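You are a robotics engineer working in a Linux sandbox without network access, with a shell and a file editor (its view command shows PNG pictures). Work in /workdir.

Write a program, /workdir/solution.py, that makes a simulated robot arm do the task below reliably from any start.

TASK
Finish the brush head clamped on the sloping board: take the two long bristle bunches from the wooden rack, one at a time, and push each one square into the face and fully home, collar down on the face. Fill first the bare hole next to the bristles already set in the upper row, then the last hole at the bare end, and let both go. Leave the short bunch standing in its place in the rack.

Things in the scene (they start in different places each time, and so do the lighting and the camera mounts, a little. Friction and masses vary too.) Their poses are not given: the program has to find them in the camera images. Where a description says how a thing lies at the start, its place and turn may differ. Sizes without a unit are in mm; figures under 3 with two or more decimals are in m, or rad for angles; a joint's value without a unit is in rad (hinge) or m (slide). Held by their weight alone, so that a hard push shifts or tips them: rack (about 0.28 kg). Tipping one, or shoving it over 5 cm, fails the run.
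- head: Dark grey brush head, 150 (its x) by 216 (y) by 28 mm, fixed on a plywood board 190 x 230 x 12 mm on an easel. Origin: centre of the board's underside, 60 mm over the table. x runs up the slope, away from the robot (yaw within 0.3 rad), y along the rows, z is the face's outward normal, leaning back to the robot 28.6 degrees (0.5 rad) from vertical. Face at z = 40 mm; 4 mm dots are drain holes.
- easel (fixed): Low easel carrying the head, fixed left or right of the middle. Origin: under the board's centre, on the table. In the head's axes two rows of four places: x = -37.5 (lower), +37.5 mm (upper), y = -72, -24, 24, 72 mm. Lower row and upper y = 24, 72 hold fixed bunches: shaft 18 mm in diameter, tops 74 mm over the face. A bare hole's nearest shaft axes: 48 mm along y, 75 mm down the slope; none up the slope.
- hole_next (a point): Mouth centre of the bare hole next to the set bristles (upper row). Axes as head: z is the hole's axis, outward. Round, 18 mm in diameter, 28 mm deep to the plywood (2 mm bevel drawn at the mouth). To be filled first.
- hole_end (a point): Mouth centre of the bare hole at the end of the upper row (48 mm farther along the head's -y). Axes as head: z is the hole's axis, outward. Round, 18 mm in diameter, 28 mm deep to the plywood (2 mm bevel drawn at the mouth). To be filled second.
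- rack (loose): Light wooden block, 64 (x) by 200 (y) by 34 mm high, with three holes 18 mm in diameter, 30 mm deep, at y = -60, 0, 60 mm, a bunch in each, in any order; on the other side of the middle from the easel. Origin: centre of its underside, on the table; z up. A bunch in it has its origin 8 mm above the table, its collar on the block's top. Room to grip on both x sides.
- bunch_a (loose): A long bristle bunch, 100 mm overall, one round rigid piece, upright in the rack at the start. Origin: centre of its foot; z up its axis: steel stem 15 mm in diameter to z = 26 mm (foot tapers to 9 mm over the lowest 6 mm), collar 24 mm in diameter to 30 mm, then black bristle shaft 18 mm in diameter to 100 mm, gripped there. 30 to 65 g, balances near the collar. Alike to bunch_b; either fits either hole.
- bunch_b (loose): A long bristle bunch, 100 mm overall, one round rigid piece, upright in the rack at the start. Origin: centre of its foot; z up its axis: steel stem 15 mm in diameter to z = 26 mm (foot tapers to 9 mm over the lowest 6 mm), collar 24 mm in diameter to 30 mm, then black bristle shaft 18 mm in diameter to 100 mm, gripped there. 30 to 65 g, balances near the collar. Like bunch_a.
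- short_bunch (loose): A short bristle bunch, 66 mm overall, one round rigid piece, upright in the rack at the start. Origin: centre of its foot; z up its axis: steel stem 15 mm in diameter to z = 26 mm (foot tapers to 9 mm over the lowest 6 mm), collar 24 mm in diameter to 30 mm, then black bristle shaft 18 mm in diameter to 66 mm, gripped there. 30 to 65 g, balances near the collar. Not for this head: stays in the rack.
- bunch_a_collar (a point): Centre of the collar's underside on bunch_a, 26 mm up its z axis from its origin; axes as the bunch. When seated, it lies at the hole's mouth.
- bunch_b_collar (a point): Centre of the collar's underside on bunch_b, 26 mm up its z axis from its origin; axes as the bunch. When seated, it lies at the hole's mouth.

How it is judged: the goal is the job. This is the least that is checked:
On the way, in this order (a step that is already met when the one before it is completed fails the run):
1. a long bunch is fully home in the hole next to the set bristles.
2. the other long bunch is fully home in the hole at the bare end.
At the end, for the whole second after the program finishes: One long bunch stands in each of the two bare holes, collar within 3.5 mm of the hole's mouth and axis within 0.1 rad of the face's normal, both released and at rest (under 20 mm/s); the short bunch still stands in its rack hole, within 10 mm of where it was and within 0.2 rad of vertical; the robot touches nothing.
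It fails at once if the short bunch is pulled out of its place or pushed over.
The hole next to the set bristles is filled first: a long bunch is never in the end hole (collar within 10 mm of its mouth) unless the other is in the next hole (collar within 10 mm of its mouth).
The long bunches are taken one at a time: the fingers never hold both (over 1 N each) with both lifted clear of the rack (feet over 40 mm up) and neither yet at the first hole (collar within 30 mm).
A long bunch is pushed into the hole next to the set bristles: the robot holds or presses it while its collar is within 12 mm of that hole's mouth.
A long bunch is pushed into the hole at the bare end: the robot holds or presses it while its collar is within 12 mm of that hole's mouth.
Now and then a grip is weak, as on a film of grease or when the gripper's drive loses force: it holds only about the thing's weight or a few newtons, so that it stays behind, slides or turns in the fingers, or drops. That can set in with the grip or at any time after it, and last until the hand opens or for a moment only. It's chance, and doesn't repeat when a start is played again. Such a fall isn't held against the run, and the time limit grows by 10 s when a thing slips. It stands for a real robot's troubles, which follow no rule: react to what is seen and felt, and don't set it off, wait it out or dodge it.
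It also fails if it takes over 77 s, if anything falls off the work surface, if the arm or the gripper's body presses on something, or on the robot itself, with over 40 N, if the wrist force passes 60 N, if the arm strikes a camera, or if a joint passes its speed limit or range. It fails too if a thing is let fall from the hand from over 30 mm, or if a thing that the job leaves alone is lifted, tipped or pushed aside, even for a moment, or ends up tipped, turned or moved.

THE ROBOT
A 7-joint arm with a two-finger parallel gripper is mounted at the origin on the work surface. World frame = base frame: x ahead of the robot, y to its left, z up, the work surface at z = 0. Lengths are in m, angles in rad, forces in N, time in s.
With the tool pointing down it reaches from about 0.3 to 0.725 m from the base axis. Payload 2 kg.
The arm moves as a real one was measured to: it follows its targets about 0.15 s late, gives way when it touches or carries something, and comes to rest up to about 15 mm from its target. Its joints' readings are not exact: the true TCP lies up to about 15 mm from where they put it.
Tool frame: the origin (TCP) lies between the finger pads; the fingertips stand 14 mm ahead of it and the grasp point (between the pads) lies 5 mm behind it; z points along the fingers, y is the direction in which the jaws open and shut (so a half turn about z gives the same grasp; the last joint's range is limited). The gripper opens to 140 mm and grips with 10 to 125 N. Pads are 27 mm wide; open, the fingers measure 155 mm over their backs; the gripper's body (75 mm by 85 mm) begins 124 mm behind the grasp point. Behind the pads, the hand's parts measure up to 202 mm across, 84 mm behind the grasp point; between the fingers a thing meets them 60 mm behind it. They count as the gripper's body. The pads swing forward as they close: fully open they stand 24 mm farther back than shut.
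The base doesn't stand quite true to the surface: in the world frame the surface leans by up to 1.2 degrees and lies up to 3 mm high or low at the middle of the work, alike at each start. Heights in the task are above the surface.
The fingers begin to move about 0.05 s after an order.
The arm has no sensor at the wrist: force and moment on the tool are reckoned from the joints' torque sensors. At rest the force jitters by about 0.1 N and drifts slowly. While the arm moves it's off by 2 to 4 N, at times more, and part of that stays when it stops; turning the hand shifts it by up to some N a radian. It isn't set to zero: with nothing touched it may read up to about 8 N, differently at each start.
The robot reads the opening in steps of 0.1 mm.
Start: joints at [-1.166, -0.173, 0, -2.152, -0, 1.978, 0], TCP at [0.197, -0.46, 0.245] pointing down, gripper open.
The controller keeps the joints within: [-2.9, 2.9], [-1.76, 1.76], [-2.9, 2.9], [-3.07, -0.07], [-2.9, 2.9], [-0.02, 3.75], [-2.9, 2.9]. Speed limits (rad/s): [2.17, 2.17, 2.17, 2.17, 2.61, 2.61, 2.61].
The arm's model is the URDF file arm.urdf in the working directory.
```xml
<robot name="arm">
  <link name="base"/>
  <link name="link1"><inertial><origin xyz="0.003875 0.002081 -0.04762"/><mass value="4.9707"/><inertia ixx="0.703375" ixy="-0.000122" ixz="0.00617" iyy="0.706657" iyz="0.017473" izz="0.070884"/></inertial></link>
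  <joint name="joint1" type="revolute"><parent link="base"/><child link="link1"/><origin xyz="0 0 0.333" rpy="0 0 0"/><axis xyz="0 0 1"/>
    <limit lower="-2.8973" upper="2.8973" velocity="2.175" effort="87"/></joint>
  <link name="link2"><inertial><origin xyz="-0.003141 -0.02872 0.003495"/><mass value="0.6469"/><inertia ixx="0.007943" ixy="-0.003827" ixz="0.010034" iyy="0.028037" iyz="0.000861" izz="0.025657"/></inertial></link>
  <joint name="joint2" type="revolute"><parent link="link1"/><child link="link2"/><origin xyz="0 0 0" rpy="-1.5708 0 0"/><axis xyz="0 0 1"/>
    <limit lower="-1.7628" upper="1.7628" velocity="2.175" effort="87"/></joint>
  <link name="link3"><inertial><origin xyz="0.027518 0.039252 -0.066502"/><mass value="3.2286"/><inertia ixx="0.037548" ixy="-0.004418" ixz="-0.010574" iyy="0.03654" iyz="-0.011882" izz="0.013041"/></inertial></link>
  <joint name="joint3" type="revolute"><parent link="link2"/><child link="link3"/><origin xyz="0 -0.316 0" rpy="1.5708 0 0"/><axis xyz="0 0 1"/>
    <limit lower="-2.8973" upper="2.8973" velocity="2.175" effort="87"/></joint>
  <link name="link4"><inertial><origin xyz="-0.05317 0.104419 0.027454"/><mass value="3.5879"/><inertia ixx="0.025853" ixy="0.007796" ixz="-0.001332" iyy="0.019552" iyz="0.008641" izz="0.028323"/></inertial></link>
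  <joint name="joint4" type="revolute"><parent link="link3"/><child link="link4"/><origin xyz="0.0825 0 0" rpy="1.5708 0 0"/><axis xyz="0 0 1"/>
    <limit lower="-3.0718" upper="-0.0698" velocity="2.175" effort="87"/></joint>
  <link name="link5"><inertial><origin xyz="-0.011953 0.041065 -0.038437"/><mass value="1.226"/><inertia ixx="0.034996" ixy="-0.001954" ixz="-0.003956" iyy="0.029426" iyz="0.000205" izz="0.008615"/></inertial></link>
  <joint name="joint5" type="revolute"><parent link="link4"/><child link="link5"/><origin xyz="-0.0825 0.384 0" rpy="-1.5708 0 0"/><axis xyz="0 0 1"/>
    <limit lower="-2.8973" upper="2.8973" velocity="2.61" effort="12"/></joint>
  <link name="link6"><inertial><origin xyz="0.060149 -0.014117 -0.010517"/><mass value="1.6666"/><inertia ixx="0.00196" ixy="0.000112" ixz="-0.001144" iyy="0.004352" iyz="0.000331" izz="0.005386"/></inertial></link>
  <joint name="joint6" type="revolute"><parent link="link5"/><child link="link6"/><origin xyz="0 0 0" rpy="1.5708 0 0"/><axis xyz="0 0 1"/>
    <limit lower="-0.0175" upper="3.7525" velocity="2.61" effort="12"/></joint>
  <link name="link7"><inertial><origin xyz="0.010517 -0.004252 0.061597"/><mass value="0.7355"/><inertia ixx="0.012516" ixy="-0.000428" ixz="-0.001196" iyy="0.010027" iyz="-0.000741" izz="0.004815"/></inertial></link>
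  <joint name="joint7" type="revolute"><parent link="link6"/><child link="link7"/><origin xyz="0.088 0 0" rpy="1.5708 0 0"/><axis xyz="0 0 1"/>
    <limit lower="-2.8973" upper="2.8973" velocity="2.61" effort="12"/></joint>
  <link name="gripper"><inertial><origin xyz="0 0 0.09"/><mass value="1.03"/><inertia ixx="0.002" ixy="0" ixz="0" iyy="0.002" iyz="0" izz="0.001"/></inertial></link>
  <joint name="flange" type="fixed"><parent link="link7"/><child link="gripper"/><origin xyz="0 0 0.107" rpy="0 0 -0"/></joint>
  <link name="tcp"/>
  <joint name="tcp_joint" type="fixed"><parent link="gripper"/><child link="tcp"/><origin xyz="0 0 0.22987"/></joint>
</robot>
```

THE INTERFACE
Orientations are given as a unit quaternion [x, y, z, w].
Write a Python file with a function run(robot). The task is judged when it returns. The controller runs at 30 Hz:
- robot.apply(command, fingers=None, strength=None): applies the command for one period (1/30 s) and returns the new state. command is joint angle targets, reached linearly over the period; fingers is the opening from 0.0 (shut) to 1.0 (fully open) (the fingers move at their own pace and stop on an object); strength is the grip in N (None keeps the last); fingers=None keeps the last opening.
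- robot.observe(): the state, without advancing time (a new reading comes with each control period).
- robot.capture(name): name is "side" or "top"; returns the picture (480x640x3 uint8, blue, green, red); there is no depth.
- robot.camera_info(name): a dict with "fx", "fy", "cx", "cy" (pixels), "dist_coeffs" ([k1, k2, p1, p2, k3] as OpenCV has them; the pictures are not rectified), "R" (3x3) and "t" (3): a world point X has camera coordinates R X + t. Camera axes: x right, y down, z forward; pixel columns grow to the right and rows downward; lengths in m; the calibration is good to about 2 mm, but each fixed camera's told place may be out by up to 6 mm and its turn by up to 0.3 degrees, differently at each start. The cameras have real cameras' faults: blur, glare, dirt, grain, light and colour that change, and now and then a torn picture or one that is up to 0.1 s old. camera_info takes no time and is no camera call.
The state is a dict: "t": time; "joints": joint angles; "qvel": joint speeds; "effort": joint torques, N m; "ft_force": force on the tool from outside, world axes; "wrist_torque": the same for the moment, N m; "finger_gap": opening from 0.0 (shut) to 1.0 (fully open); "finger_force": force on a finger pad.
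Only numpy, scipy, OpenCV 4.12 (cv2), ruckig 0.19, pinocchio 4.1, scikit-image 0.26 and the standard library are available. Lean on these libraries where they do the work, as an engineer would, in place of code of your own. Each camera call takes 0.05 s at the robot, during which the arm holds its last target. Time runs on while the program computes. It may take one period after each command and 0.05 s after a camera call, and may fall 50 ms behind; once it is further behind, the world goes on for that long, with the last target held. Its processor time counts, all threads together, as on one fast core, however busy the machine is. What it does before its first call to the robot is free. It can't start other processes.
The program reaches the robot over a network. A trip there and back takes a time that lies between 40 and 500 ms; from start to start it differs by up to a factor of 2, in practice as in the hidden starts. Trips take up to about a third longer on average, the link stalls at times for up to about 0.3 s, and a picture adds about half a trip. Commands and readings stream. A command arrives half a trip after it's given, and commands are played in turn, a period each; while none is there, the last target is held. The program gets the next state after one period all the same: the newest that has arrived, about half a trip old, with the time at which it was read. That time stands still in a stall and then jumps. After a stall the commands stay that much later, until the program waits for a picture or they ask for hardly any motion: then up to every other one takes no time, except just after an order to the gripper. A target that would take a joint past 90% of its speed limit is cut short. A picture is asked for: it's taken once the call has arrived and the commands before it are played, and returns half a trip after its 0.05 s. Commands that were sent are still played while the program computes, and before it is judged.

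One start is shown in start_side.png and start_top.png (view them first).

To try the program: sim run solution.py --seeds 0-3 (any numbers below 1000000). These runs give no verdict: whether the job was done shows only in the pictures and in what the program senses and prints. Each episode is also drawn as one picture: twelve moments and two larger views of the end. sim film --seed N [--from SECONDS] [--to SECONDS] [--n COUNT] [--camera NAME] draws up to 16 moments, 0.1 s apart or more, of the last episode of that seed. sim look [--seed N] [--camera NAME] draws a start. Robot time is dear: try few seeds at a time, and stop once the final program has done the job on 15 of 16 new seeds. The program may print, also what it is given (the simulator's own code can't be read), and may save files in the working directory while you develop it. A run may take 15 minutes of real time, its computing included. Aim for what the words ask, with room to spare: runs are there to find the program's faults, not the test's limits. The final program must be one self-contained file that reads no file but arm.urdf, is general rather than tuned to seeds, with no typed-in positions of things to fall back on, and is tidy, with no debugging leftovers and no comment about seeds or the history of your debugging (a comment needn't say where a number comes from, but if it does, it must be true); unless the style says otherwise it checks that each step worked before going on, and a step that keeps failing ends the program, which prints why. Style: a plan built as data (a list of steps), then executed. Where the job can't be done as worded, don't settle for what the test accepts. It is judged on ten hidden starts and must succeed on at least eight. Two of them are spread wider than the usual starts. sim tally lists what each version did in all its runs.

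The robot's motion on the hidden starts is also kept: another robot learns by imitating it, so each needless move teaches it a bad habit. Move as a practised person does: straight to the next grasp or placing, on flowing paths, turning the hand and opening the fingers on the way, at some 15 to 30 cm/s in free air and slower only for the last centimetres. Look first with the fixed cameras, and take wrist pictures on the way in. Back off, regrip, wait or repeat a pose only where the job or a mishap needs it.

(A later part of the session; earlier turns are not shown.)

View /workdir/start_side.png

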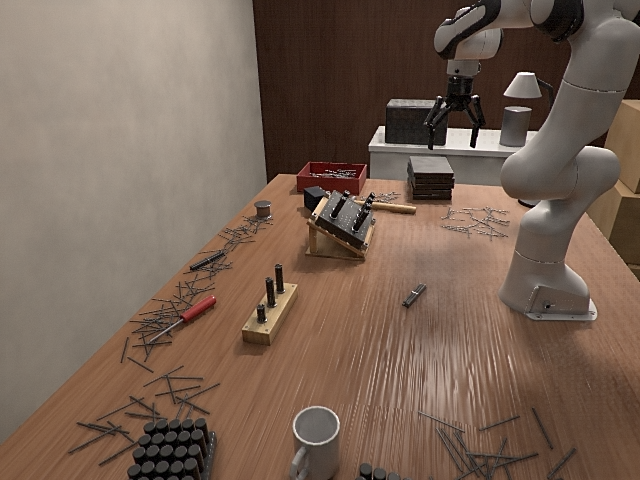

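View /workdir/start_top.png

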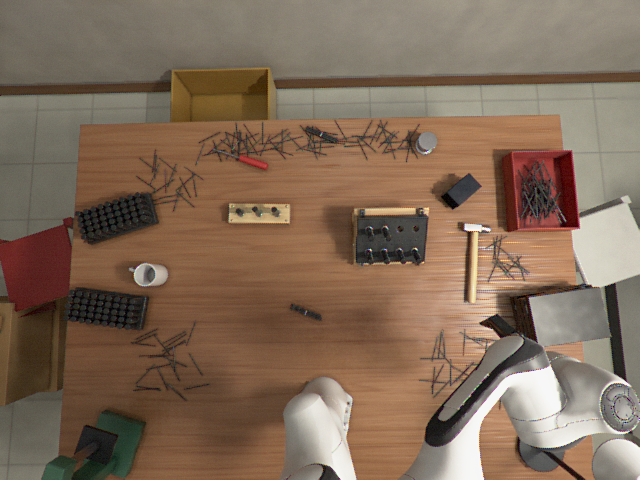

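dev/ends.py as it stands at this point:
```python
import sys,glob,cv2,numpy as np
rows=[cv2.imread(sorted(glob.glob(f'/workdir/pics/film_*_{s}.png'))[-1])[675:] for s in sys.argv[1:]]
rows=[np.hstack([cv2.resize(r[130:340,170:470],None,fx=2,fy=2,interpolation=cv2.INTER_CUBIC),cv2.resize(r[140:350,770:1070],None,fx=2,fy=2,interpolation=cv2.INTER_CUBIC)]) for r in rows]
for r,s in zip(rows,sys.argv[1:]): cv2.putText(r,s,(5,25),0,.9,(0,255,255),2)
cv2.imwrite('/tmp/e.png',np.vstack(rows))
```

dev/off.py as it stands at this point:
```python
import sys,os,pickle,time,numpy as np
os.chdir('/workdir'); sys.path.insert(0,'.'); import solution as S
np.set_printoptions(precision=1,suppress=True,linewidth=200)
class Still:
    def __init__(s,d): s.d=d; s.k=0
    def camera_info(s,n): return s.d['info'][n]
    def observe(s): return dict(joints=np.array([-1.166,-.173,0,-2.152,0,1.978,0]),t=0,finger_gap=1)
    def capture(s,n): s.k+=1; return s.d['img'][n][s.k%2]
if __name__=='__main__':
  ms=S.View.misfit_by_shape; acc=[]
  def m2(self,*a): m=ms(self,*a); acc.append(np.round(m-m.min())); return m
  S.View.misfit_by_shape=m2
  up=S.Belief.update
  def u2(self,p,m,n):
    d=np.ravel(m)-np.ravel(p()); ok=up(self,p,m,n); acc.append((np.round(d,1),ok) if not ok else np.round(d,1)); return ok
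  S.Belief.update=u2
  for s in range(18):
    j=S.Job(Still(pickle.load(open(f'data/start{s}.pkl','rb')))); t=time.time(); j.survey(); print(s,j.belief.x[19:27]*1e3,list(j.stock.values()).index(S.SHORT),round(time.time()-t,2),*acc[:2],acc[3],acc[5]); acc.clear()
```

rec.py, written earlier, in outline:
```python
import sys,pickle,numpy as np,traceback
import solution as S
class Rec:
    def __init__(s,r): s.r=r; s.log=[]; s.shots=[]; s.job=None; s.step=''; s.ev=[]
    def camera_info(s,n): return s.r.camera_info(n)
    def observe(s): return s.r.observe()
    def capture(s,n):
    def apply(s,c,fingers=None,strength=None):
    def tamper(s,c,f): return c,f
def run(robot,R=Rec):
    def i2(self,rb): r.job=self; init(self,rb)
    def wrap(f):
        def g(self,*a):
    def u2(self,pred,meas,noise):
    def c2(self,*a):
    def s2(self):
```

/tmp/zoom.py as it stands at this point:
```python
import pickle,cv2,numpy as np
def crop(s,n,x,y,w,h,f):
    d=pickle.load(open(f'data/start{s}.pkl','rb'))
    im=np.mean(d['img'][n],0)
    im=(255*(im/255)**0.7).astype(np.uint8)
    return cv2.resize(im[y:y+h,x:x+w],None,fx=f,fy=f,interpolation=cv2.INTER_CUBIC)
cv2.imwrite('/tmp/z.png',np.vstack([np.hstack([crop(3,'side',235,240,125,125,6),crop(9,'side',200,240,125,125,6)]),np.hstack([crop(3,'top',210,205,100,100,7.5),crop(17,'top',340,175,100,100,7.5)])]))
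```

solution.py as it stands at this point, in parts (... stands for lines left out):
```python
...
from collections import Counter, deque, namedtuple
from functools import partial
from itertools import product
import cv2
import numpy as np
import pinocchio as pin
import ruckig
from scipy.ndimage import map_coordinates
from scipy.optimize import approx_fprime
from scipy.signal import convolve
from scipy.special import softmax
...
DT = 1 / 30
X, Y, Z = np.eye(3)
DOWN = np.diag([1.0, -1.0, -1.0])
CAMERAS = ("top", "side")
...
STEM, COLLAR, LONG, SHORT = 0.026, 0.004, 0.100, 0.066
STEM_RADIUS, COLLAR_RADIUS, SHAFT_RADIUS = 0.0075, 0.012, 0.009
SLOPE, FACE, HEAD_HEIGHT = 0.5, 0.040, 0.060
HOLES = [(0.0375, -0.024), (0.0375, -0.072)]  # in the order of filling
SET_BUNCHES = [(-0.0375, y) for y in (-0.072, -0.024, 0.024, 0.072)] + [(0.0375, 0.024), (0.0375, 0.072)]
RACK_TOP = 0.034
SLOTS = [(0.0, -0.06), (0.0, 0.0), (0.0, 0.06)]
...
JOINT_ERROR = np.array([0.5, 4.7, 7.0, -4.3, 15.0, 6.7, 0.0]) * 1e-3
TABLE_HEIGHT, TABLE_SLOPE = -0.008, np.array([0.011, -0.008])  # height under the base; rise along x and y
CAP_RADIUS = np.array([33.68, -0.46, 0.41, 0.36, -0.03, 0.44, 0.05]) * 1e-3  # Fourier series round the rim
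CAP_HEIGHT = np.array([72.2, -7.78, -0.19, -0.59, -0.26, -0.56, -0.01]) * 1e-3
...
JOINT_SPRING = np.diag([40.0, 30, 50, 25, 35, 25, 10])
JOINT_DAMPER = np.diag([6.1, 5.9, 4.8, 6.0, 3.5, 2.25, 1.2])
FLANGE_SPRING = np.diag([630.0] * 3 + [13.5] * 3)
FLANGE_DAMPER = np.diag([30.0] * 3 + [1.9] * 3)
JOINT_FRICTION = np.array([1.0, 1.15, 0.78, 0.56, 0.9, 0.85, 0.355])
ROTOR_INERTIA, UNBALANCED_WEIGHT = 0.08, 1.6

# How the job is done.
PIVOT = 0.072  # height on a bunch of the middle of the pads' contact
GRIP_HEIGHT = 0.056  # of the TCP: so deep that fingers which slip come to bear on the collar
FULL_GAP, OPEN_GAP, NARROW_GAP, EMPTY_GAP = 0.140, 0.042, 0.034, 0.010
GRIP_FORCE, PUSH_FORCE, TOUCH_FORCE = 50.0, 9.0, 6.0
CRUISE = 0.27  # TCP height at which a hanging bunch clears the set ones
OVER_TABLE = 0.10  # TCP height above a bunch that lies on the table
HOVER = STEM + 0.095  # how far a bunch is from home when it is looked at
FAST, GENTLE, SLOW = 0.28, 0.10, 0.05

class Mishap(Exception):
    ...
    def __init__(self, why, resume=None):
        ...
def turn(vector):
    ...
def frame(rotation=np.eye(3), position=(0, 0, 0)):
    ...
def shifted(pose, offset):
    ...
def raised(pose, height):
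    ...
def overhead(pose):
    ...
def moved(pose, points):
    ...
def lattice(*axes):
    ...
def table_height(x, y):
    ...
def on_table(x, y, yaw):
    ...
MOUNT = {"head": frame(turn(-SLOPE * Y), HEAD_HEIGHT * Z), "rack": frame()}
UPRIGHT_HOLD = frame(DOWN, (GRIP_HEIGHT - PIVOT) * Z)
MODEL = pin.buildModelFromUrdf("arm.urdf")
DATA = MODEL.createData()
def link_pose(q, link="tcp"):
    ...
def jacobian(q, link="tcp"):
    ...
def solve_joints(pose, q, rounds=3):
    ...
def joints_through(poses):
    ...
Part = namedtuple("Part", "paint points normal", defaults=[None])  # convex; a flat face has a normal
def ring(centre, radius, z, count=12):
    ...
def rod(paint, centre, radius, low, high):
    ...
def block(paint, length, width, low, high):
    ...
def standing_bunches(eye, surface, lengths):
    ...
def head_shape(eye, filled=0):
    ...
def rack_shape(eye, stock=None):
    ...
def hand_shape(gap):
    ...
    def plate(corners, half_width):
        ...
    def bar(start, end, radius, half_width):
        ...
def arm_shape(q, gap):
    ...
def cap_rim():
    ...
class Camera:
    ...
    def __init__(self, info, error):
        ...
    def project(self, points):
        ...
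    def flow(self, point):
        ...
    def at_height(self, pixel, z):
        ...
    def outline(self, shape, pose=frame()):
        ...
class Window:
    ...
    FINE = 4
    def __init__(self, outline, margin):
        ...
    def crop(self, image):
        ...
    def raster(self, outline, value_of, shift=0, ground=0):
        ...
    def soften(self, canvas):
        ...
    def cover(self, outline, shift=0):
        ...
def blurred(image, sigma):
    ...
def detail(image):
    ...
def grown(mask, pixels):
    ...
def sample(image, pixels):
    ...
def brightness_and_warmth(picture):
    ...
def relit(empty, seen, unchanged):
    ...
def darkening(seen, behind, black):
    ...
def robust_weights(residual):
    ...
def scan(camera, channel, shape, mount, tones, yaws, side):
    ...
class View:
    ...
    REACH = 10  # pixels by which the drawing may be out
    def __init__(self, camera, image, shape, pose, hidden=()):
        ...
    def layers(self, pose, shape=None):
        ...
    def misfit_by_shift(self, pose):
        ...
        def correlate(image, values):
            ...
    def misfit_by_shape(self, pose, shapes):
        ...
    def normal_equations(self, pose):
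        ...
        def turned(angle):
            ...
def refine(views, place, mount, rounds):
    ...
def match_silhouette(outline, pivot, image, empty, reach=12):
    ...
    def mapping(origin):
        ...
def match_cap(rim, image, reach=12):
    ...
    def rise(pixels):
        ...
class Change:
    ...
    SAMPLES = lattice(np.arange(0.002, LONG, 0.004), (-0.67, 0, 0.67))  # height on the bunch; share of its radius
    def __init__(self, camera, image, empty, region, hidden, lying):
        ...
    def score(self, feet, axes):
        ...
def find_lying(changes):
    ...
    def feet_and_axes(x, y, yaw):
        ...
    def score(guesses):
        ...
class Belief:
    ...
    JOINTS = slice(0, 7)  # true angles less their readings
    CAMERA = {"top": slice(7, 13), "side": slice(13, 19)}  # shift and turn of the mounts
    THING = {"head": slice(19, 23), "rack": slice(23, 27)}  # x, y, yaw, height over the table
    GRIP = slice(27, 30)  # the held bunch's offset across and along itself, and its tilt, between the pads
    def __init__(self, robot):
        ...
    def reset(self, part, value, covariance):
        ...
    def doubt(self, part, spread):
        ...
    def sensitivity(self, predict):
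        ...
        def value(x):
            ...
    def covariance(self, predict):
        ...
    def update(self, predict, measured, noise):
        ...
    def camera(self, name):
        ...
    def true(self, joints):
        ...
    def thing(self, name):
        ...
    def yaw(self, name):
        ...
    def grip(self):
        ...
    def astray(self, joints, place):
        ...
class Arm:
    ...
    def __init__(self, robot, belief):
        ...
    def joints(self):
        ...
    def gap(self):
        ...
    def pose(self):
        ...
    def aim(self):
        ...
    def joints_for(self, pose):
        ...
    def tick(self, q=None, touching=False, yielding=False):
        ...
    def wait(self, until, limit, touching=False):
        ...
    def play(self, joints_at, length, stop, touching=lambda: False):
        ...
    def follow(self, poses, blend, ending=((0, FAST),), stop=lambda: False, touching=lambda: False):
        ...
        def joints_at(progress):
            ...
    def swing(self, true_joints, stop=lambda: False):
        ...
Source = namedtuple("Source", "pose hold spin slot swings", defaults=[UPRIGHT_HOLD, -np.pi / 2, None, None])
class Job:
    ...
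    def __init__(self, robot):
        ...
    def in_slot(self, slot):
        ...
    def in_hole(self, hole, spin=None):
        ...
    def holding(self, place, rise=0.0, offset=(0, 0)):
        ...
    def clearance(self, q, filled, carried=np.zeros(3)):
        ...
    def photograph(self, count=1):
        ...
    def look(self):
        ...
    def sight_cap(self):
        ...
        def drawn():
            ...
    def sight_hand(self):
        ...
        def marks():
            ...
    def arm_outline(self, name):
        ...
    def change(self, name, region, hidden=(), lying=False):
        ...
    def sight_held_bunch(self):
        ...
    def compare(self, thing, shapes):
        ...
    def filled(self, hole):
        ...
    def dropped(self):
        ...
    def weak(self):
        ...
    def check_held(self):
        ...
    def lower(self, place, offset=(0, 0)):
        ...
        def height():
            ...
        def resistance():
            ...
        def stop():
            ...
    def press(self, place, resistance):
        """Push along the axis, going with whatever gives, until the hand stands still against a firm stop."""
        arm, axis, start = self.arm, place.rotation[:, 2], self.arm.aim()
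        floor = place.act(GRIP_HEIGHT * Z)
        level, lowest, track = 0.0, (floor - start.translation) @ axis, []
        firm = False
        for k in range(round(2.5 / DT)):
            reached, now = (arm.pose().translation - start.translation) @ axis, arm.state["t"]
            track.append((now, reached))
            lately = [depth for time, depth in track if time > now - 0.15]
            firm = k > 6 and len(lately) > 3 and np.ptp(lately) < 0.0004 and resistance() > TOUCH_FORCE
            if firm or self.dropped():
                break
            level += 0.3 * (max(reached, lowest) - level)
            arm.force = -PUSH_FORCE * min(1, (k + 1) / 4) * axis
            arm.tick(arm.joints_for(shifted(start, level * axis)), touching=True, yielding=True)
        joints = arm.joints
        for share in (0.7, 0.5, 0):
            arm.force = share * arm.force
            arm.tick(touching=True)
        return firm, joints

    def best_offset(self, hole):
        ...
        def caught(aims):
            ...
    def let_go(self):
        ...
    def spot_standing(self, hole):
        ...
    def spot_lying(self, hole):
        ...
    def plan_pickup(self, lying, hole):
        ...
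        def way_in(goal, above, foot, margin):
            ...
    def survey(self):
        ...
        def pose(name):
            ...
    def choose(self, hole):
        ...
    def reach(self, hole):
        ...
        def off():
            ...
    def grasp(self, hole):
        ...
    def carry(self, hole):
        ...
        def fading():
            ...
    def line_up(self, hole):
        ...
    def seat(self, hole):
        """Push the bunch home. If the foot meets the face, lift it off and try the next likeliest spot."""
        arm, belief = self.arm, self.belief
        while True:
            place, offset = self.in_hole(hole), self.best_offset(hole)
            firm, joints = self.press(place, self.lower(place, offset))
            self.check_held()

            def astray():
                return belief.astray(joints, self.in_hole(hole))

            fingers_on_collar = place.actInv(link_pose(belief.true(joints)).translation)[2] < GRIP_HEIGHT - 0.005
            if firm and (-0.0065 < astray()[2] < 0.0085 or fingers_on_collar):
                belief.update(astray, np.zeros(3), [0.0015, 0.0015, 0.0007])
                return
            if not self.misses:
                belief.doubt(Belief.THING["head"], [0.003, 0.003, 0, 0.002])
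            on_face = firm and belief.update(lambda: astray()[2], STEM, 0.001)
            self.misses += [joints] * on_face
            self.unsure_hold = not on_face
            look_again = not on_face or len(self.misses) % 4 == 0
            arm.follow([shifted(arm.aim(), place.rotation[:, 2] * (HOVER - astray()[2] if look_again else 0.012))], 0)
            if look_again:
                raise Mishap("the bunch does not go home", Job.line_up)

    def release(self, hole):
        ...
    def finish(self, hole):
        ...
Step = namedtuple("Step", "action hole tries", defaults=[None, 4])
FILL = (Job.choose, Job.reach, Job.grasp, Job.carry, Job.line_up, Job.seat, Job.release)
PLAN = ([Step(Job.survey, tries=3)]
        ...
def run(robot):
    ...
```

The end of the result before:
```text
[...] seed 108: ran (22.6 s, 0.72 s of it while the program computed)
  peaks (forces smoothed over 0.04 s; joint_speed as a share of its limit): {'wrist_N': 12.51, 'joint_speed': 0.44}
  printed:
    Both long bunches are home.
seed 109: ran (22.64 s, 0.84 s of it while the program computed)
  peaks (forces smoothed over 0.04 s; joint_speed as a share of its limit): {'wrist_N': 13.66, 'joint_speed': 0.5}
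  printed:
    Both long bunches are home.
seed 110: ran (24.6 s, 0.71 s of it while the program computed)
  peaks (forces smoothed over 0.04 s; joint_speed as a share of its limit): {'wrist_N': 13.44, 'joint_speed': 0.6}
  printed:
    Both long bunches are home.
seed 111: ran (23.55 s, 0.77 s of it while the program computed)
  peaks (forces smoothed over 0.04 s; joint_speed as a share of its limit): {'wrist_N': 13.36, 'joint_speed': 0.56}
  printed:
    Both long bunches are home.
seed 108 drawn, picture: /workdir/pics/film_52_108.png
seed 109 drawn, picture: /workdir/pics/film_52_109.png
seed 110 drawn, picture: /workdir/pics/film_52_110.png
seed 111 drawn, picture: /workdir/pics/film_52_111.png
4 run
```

```bash
cd /workdir && sim run solution.py --seeds 112-115 && python dev/ends.py 112 113 114 115; sim tally
```

View /tmp/e1.png

```text
seed 112: ran (23.07 s, 0.65 s of it while the program computed)
  peaks (forces smoothed over 0.04 s; joint_speed as a share of its limit): {'wrist_N': 16.64, 'joint_speed': 0.63}
  printed:
    Both long bunches are home.
seed 113: stopped at 22.50 s: the program stopped with an error, or used up its computing time (22.5 s, 0.62 s of it while the program computed)
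  peaks (forces smoothed over 0.04 s; joint_speed as a share of its limit): {'wrist_N': 12.33, 'joint_speed': 0.56}
  printed:
    Traceback (most recent call last):
      File "/workdir/solution.py", line 1254, in run
        step.action(job, *([] if step.hole is None else [step.hole]))
        ~~~~~~~~~~~^^^^^^^^^^^^^^^^^^^^^^^^^^^^^^^^^^^^^^^^^^^^^^^^^^
      File "/workdir/solution.py", line 1222, in seat
        self.misses += [joints] * on_face
                       ~~~~~~~~~^~~~~~~~~
    TypeError: can't multiply sequence by non-int of type 'numpy.bool'
    The grip was weak on the way: the bunch may have moved in the fingers.
seed 114: ran (21.82 s, 0.72 s of it while the program computed)
  peaks (forces smoothed over 0.04 s; joint_speed as a share of its limit): {'wrist_N': 14.34, 'joint_speed': 0.62}
  printed:
    Both long bunches are home.
seed 115: ran (22.37 s, 0.76 s of it while the program computed)
  peaks (forces smoothed over 0.04 s; joint_speed as a share of its limit): {'wrist_N': 14.55, 'joint_speed': 0.5}
  printed:
    Both long bunches are home.
seed 112 drawn, picture: /workdir/pics/film_56_112.png
seed 113 drawn, picture: /workdir/pics/film_56_113.png
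seed 114 drawn, picture: /workdir/pics/film_56_114.png
seed 115 drawn, picture: /workdir/pics/film_56_115.png
4 run
version 1, probe0.py: 2 runs, on seeds 0-1; peak wrist force 0 N, highest fall 0 mm, largest shift of a thing to be left alone 0 mm
version 2, probe0.py: 16 runs, on seeds 2-17; peak wrist force 0 N, highest fall 0 mm, largest shift of a thing to be left alone 0 mm
version 3, probe1.py: 2 runs, on seeds 0-1; peak wrist force 2 N, highest fall 0 mm, largest shift of a thing to be left alone 0 mm
version 4, probe2.py: 2 runs, on seeds 2-3; peak wrist force 5 N, highest fall 0 mm, largest shift of a thing to be left alone 0 mm
version 5, rec.py: 2 runs, on seeds 0-1; peak wrist force 21 N, highest fall 0 mm, largest shift of a thing to be left alone 0 mm
version 6, rec.py: 4 runs, on seeds 1-4; peak wrist force 17 N, highest fall 0 mm, largest shift of a thing to be left alone 0 mm
version 7, inj.py: 6 runs, on seeds 5-8,24-25; peak wrist force 16 N, highest fall 183 mm, largest shift of a thing to be left alone 0 mm
version 8, miss.py: 2 runs, on seeds 18-19; peak wrist force 22 N, highest fall 0 mm, largest shift of a thing to be left alone 0 mm
version 9, miss.py: 2 runs, on seeds 20-21; peak wrist force 32 N, highest fall 0 mm, largest shift of a thing to be left alone 0 mm
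version 10, inj2.py: 2 runs, on seeds 22-23; peak wrist force 15 N, highest fall 0 mm, largest shift of a thing to be left alone 0 mm
version 11, solution.py as it stands: 16 runs, on seeds 100-115; peak wrist force 18 N, highest fall 0 mm, largest shift of a thing to be left alone 0 mm
```

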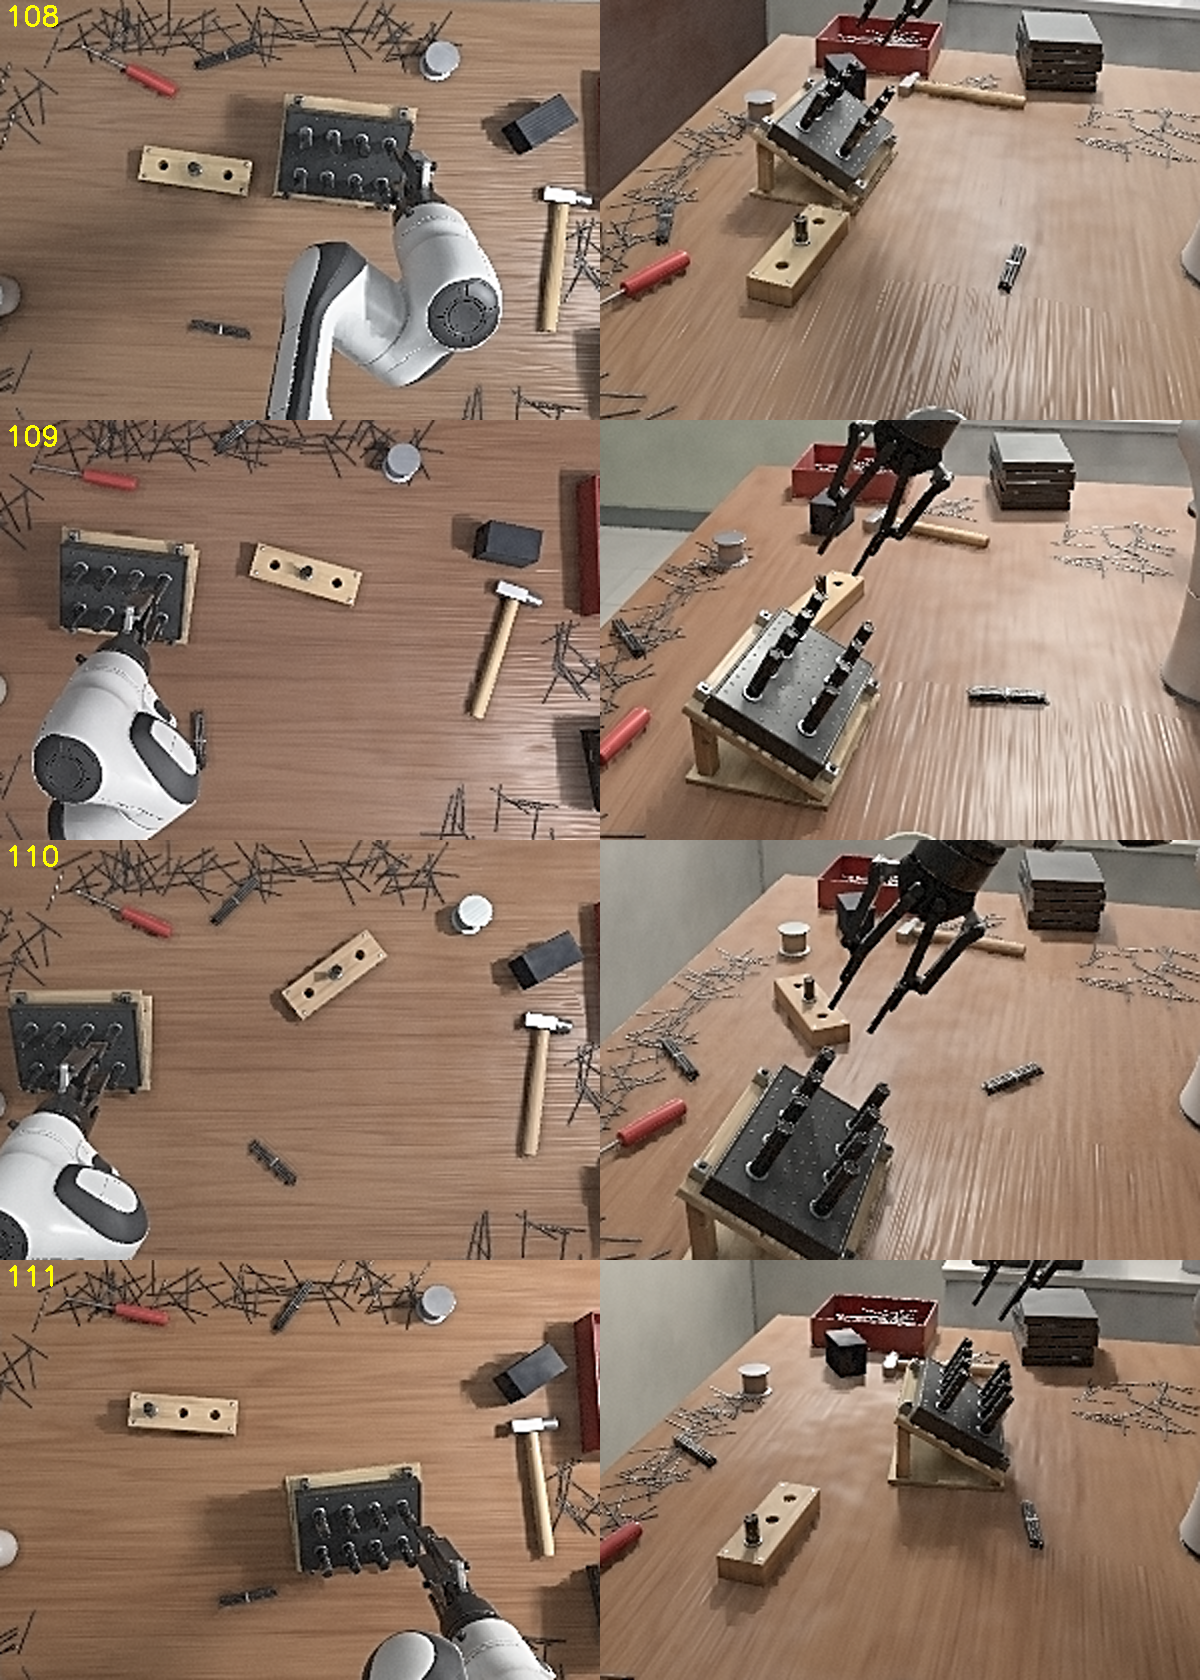

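```bash
cd /workdir && sim film --seed 113 --from 16.5 --to 22.5 --n 16 --camera side
```

View /tmp/e.png

```text
picture: /workdir/pics/part_0_113.png
```

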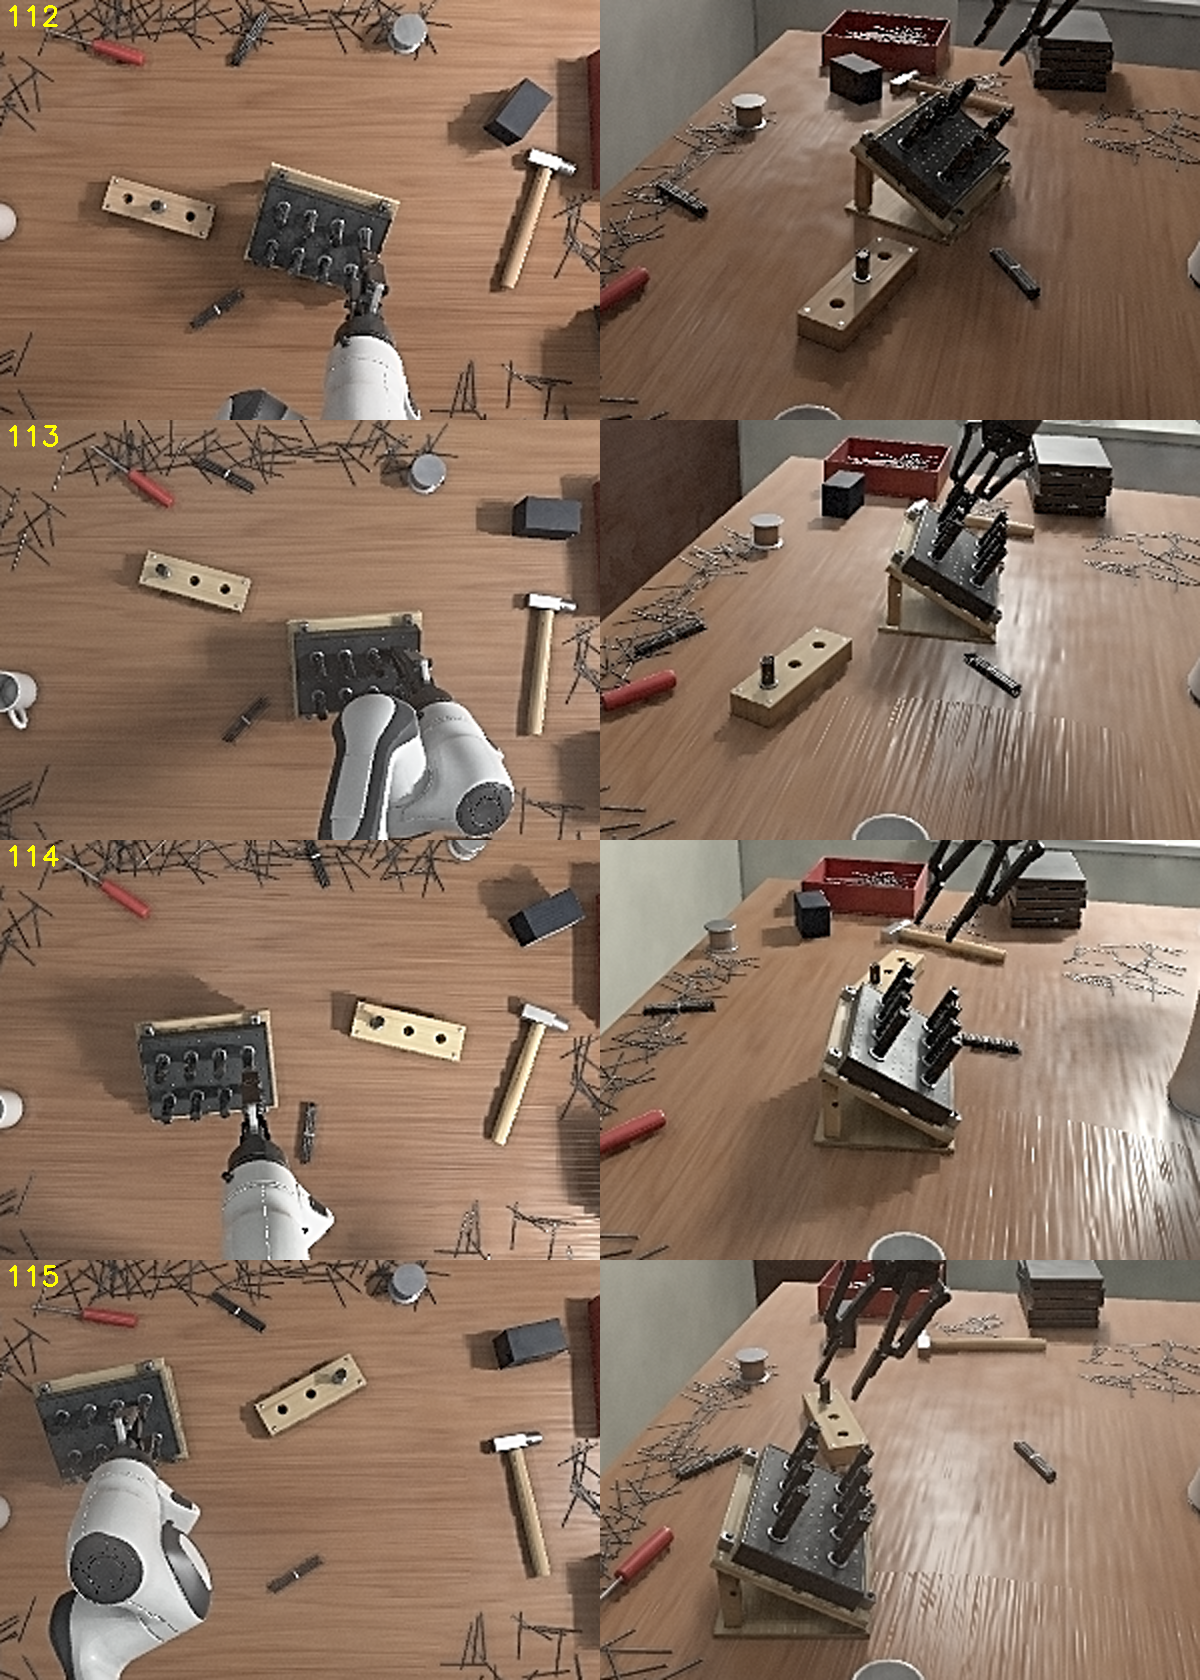

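View /workdir/pics/part_0_113.png

```bash
cd /workdir && cat dev/tr.py; cat > dev/weak.py <<'E'
from off import *
import glob
for f in sorted(glob.glob('data/r_*.pkl'),key=os.path.getmtime):
    d=pickle.load(open(f,'rb')); L=d['log']
    if len(L[0])<6: continue
    for k in range(1,len(L)):
        a,l=L[k-1],L[k]
        if l[5]==0 and a[5]==0 and a[1]['finger_force']>=25>l[1]['finger_force']:
            print(f[7:-4],l[3],[(round(m[1]['finger_force'],1),round(m[1]['finger_gap']*140,1)) for m in L[k-1:k+40:4]])
E
cd dev && OMP_NUM_THREADS=1 python weak.py
```

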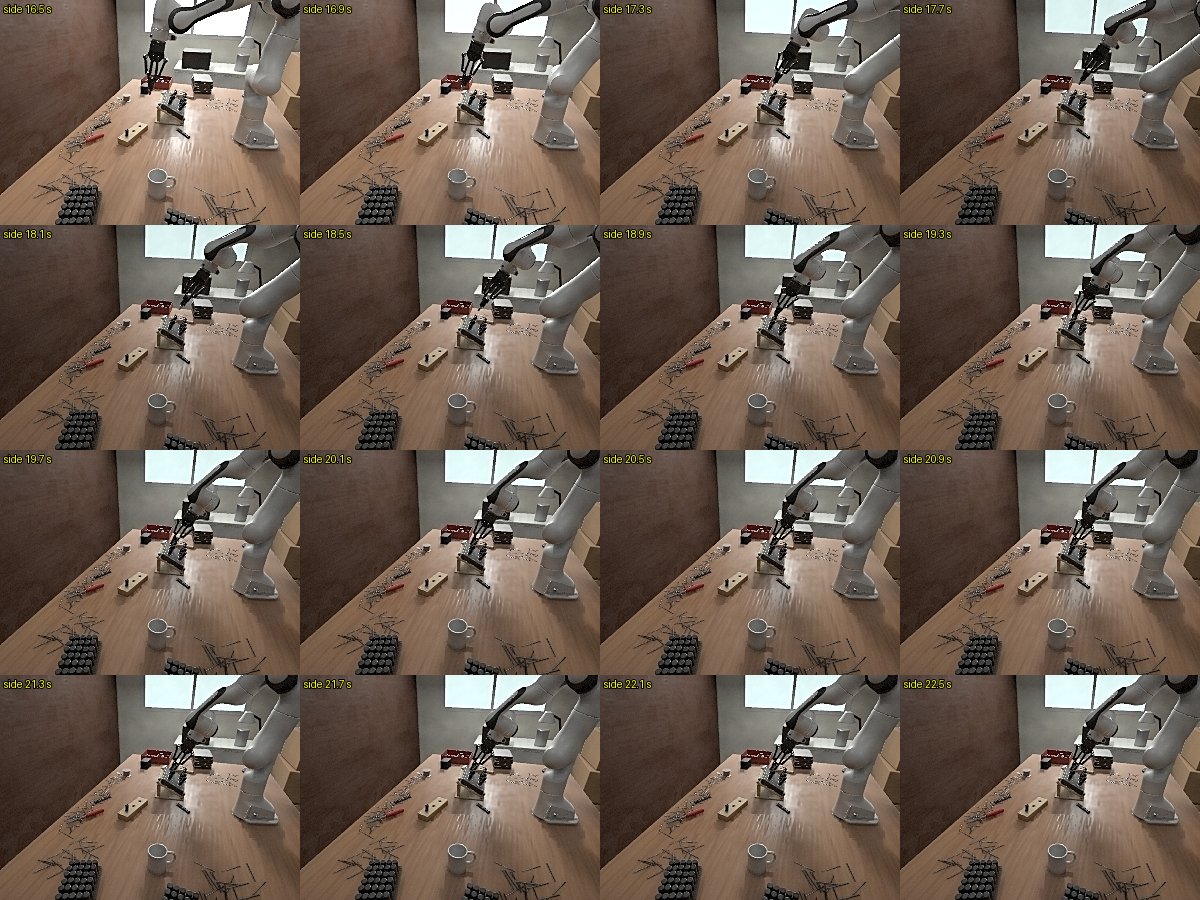

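```text
from off import *
def load(k): return pickle.load(open(f'data/r_{k}.pkl','rb'))
def belief(d,x):
    b=S.Belief(Still(d)); b.x=x; return b
if __name__=='__main__':
    d=load(sys.argv[1]); steps=sys.argv[2].split(','); ev=int(sys.argv[3])
    for i,(c,st,q,step,x,f) in enumerate(d['log']):
        if step in steps and i%ev==0:
            b=belief(d,x); h=int(step[-1]) if step[-1].isdigit() else 1
            ref=b.thing('head')*S.frame(position=(*S.HOLES[h],S.FACE-S.STEM)) if step[:4] in('seat','rele') else S.frame()
            p=lambda q:(ref.inverse()*S.link_pose(b.true(q))*b.grip()).translation*1e3
            print(i,step,'%.2f'%st['t'],p(q),p(st['joints']),'F',st['ft_force']@ref.rotation,'gap %.1f ff %.1f'%(st['finger_gap']*140,st['finger_force']),np.round(f*140))
138348972 carry0 [(27.0, 17.1), (54.4, 16.3), (51.6, 16.3), (51.7, 16.3), (51.7, 16.3), (51.7, 16.3), (51.8, 16.3), (51.8, 16.3), (51.8, 16.3), (51.8, 16.3), (51.8, 16.3)]
114787487 carry1 [(50.2, 16.7), (3.7, 17.8), (2.8, 17.8), (2.5, 17.8), (3.4, 17.7), (3.4, 17.7), (3.7, 17.7), (4.2, 17.7), (4.0, 17.8), (3.5, 17.8), (3.5, 17.8)]
99090551 carry0 [(50.3, 16.7), (12.2, 17.6), (12.1, 17.6), (12.0, 17.6), (12.0, 17.6), (12.0, 17.6), (12.0, 17.6), (12.0, 17.6), (12.0, 17.6), (12.0, 17.6), (12.0, 17.6)]
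111185229 carry1 [(50.6, 16.6), (6.5, 17.7), (6.4, 17.7), (6.4, 17.7), (6.4, 17.7), (6.4, 17.7), (6.4, 17.7), (6.4, 17.7), (6.4, 17.7), (0.0, 21.0), (0.0, 21.0)]
111185229 carry1 [(50.3, 16.7), (1.8, 17.9), (1.5, 17.9), (0.9, 17.9), (1.6, 17.8), (1.6, 17.8), (1.8, 17.8), (2.2, 17.8), (1.7, 17.8), (1.6, 17.9), (1.6, 17.9)]
145699806 carry0 [(27.0, 17.1), (2.3, 17.9), (1.5, 17.9), (2.1, 17.7), (2.2, 17.7), (2.3, 17.7), (2.7, 17.7), (2.6, 17.8), (2.2, 17.8), (2.2, 17.8), (2.2, 17.8)]
102732367 carry0 [(35.1, 17.0), (7.2, 17.7), (7.1, 17.7), (7.1, 17.7), (7.1, 17.7), (7.1, 17.7), (7.1, 17.7), (7.1, 17.7), (7.1, 17.7), (7.1, 17.7), (7.1, 17.7)]
```

```bash
cd /workdir && cp solution.py dev/v11.py && python - <<'E'
s=open('solution.py').read()
def rep(a,b):
    global s
    assert s.count(a)==1,a
    s=s.replace(a,b)
rep('''GRIP_HEIGHT = 0.056  # of the TCP: so deep that fingers which slip come to bear on the collar
''','''GRIP_HEIGHT = 0.056  # of the TCP on a bunch
ON_COLLAR = STEM + COLLAR + 0.014  # the same, once fingers that slip have come to bear on the collar
''')
rep('''        """Push along the axis, going with whatever gives, until the hand stands still against a firm stop."""
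        arm, axis, start = self.arm, place.rotation[:, 2], self.arm.aim()
        floor = place.act(GRIP_HEIGHT * Z)
        level, lowest, track = 0.0, (floor - start.translation) @ axis, []
        firm = False
        for k in range(round(2.5 / DT)):
''','''        """Push along the axis, going with whatever gives, until the hand stands still against a firm stop.

        A weak grip gives too: the fingers then slide down the shaft and push on the collar.
        """
        arm, axis, start = self.arm, place.rotation[:, 2], self.arm.aim()
        lowest = (place.act(ON_COLLAR * Z) - start.translation) @ axis
        level, push, track, firm = 0.0, 0.0, [], False
        for k in range(round(3.5 / DT)):
''')
rep('''            arm.force = -PUSH_FORCE * min(1, (k + 1) / 4) * axis
''','''            if push < PUSH_FORCE:
                push += PUSH_FORCE / 4
            elif push < 2 * PUSH_FORCE and resistance() <= TOUCH_FORCE:
                push += PUSH_FORCE * DT
            arm.force = -push * axis
''')
rep('''            fingers_on_collar = place.actInv(link_pose(belief.true(joints)).translation)[2] < GRIP_HEIGHT - 0.005
            if firm and (-0.0065 < astray()[2] < 0.0085 or fingers_on_collar):
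                belief.update(astray, np.zeros(3), [0.0015, 0.0015, 0.0007])
                return
''','''            if firm and -0.0065 < astray()[2] < 0.0085:
                belief.update(astray, np.zeros(3), [0.0015, 0.0015, 0.0007])
                return
            # Fingers that have slipped are home if they are lower than a bunch standing on the face would let them.
            if firm and place.actInv(link_pose(belief.true(joints)).translation)[2] < ON_COLLAR + STEM - 0.008:
                return
''')
rep('''            self.misses += [joints] * on_face
''','''            if on_face:
                self.misses.append(joints)
''')
open('solution.py','w').write(s)
E
cat > dev/clr.py <<'E'
from off import *
for s in (0,1,2):
    j=S.Job(Still(pickle.load(open(f'data/start{s}.pkl','rb')))); j.survey(); j.stock={}
    for h in(0,1):
        place=j.in_hole(h,-np.pi/2); T=j.holding(place,S.ON_COLLAR-S.GRIP_HEIGHT); H=j.belief.thing('head')
        P=np.concatenate([S.moved(H.inverse()*T,p.points+k*(p.points.mean(0)-p.points)) for p in S.hand_shape(S.OPEN_GAP) for k in(0,.3,.6)])
        print(s,h,min((np.hypot(np.maximum(np.hypot(*(P[:,:2]-b).T)-.009,0),np.maximum(P[:,2]-.114,0))).min() for b in S.SET_BUNCHES+S.HOLES[:h])*1e3,(P[:,2].min()-S.FACE)*1e3)
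E
(cd dev; OMP_NUM_THREADS=1 python clr.py)
cat > inj3.py <<'E'
# development only: a lasting weak grip through the first insertion, and a bunch lost into the second hole
import sys; sys.dont_write_bytecode=True; sys.path.insert(0,'/workdir')
import rec, numpy as np, solution as S
class Inj(rec.Rec):
    a=b=0
    def tamper(s,c,f):
        j=s.job
        if s.step in('seat0','seat1'): z=j.belief.astray(j.arm.q,j.in_hole(int(s.step[-1])))[2]
        if s.a==0 and s.step=='seat0' and z<.02: s.a=1
        if s.a==1 and f>0: s.a=2
        if s.b==0 and s.step=='seat1' and z<.012: s.b=1
        if s.b==1 and f>0: s.b=2
        if s.a==1: return c,17.6/140
        if s.b==1: return c,.16
        return c,f
    def apply(s,*a):
        st=dict(super().apply(*a))
        if s.b==1 and st['finger_gap']>.14: st['finger_gap']=0.
        return st
def run(robot): rec.run(robot,Inj)
E
sim run inj3.py --seeds 113-113; sim run inj3.py --seeds 26-26
```

```text
0 0 17.324220183430278 4.788298565975499
0 1 17.32422018343029 4.788298565975527
1 0 17.32422018343022 4.788298565975499
1 1 17.324220183430306 4.788298565975471
2 0 17.324220183430413 4.788298565975533
2 1 17.324220183430377 4.788298565975451
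seed 113: ran (28.26 s, 0.82 s of it while the program computed)
  peaks (forces smoothed over 0.04 s; joint_speed as a share of its limit): {'wrist_N': 15.98, 'joint_speed': 0.56}
  printed:
    Trying again at carry: the grip faded.
    Trying again at seat: the bunch is not between the fingers.
    Both long bunches are home.
    survey:1.2 reach0:4.9 grasp0:0.2 carry0:2.0 reach0:0.3 grasp0:0.2 carry0:2.5 line_up0:0.4 seat0:2.1 release0:0.2 reach1:3.2 grasp1:0.2 carry1:2.8 line_up1:0.4 seat1:1.7 choose1:1.2 reach1:0.8 grasp1:0.2 seat1:0.7 release1:0.2 finish1:1.3
    reach0[-0.9 -2.8] reach0[-0.1  0.8 -0.2  0.8] line_up0[-0.6 -0.1] line_up0[ 0.3 -0.4  0.1 -0.5] seat0[-0.5 -0.3  1.8] line_up1[-0.1  0.4] line_up1[ 0.1 -0.4  0.2 -0.3] head[   0. -112.] rack[  0. 533. 543.] head[  0. -23.] seat1[-0.1 -0.9  0.1] head[  0. -61.]
    key 99744648 force drops [('carry0', 6.62)]
seed 113 drawn, picture: /workdir/pics/film_57_113.png
1 run
seed 26: ran (32.47 s, 0.84 s of it while the program computed)
  peaks (forces smoothed over 0.04 s; joint_speed as a share of its limit): {'wrist_N': 14.3, 'joint_speed': 0.45}
  printed:
    Trying again at seat: the bunch is not between the fingers.
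    Both long bunches are home.
    survey:1.3 reach0:4.8 grasp0:0.2 carry0:2.6 line_up0:0.5 seat0:2.0 release0:0.2 reach1:3.3 grasp1:0.2 carry1:3.0 line_up1:0.5 seat1:1.7 choose1:5.0 reach1:2.9 grasp1:0.3 seat1:0.7 release1:0.3 finish1:1.6
    reach0[0.2 0.8] reach0[-0.2  0.9  0.3  0.9] line_up0[-0.8  0.5] line_up0[ 0.1 -0.   0.2  0.1] seat0[-0.1 -0.3  1. ] line_up1[-0.2 -0. ] line_up1[ 0.  -0.1  0.2 -0.1] head[  0. -28.] rack[  0. 741. 758.] head[ 0. 13.] rack[  0. 653. 688.] head[  0. -30.] seat1[-0.1 -0.7  0.2] head[  0. -29.]
    key 108862820 force drops []
seed 26 drawn, picture: /workdir/pics/film_58_26.png
1 run
```

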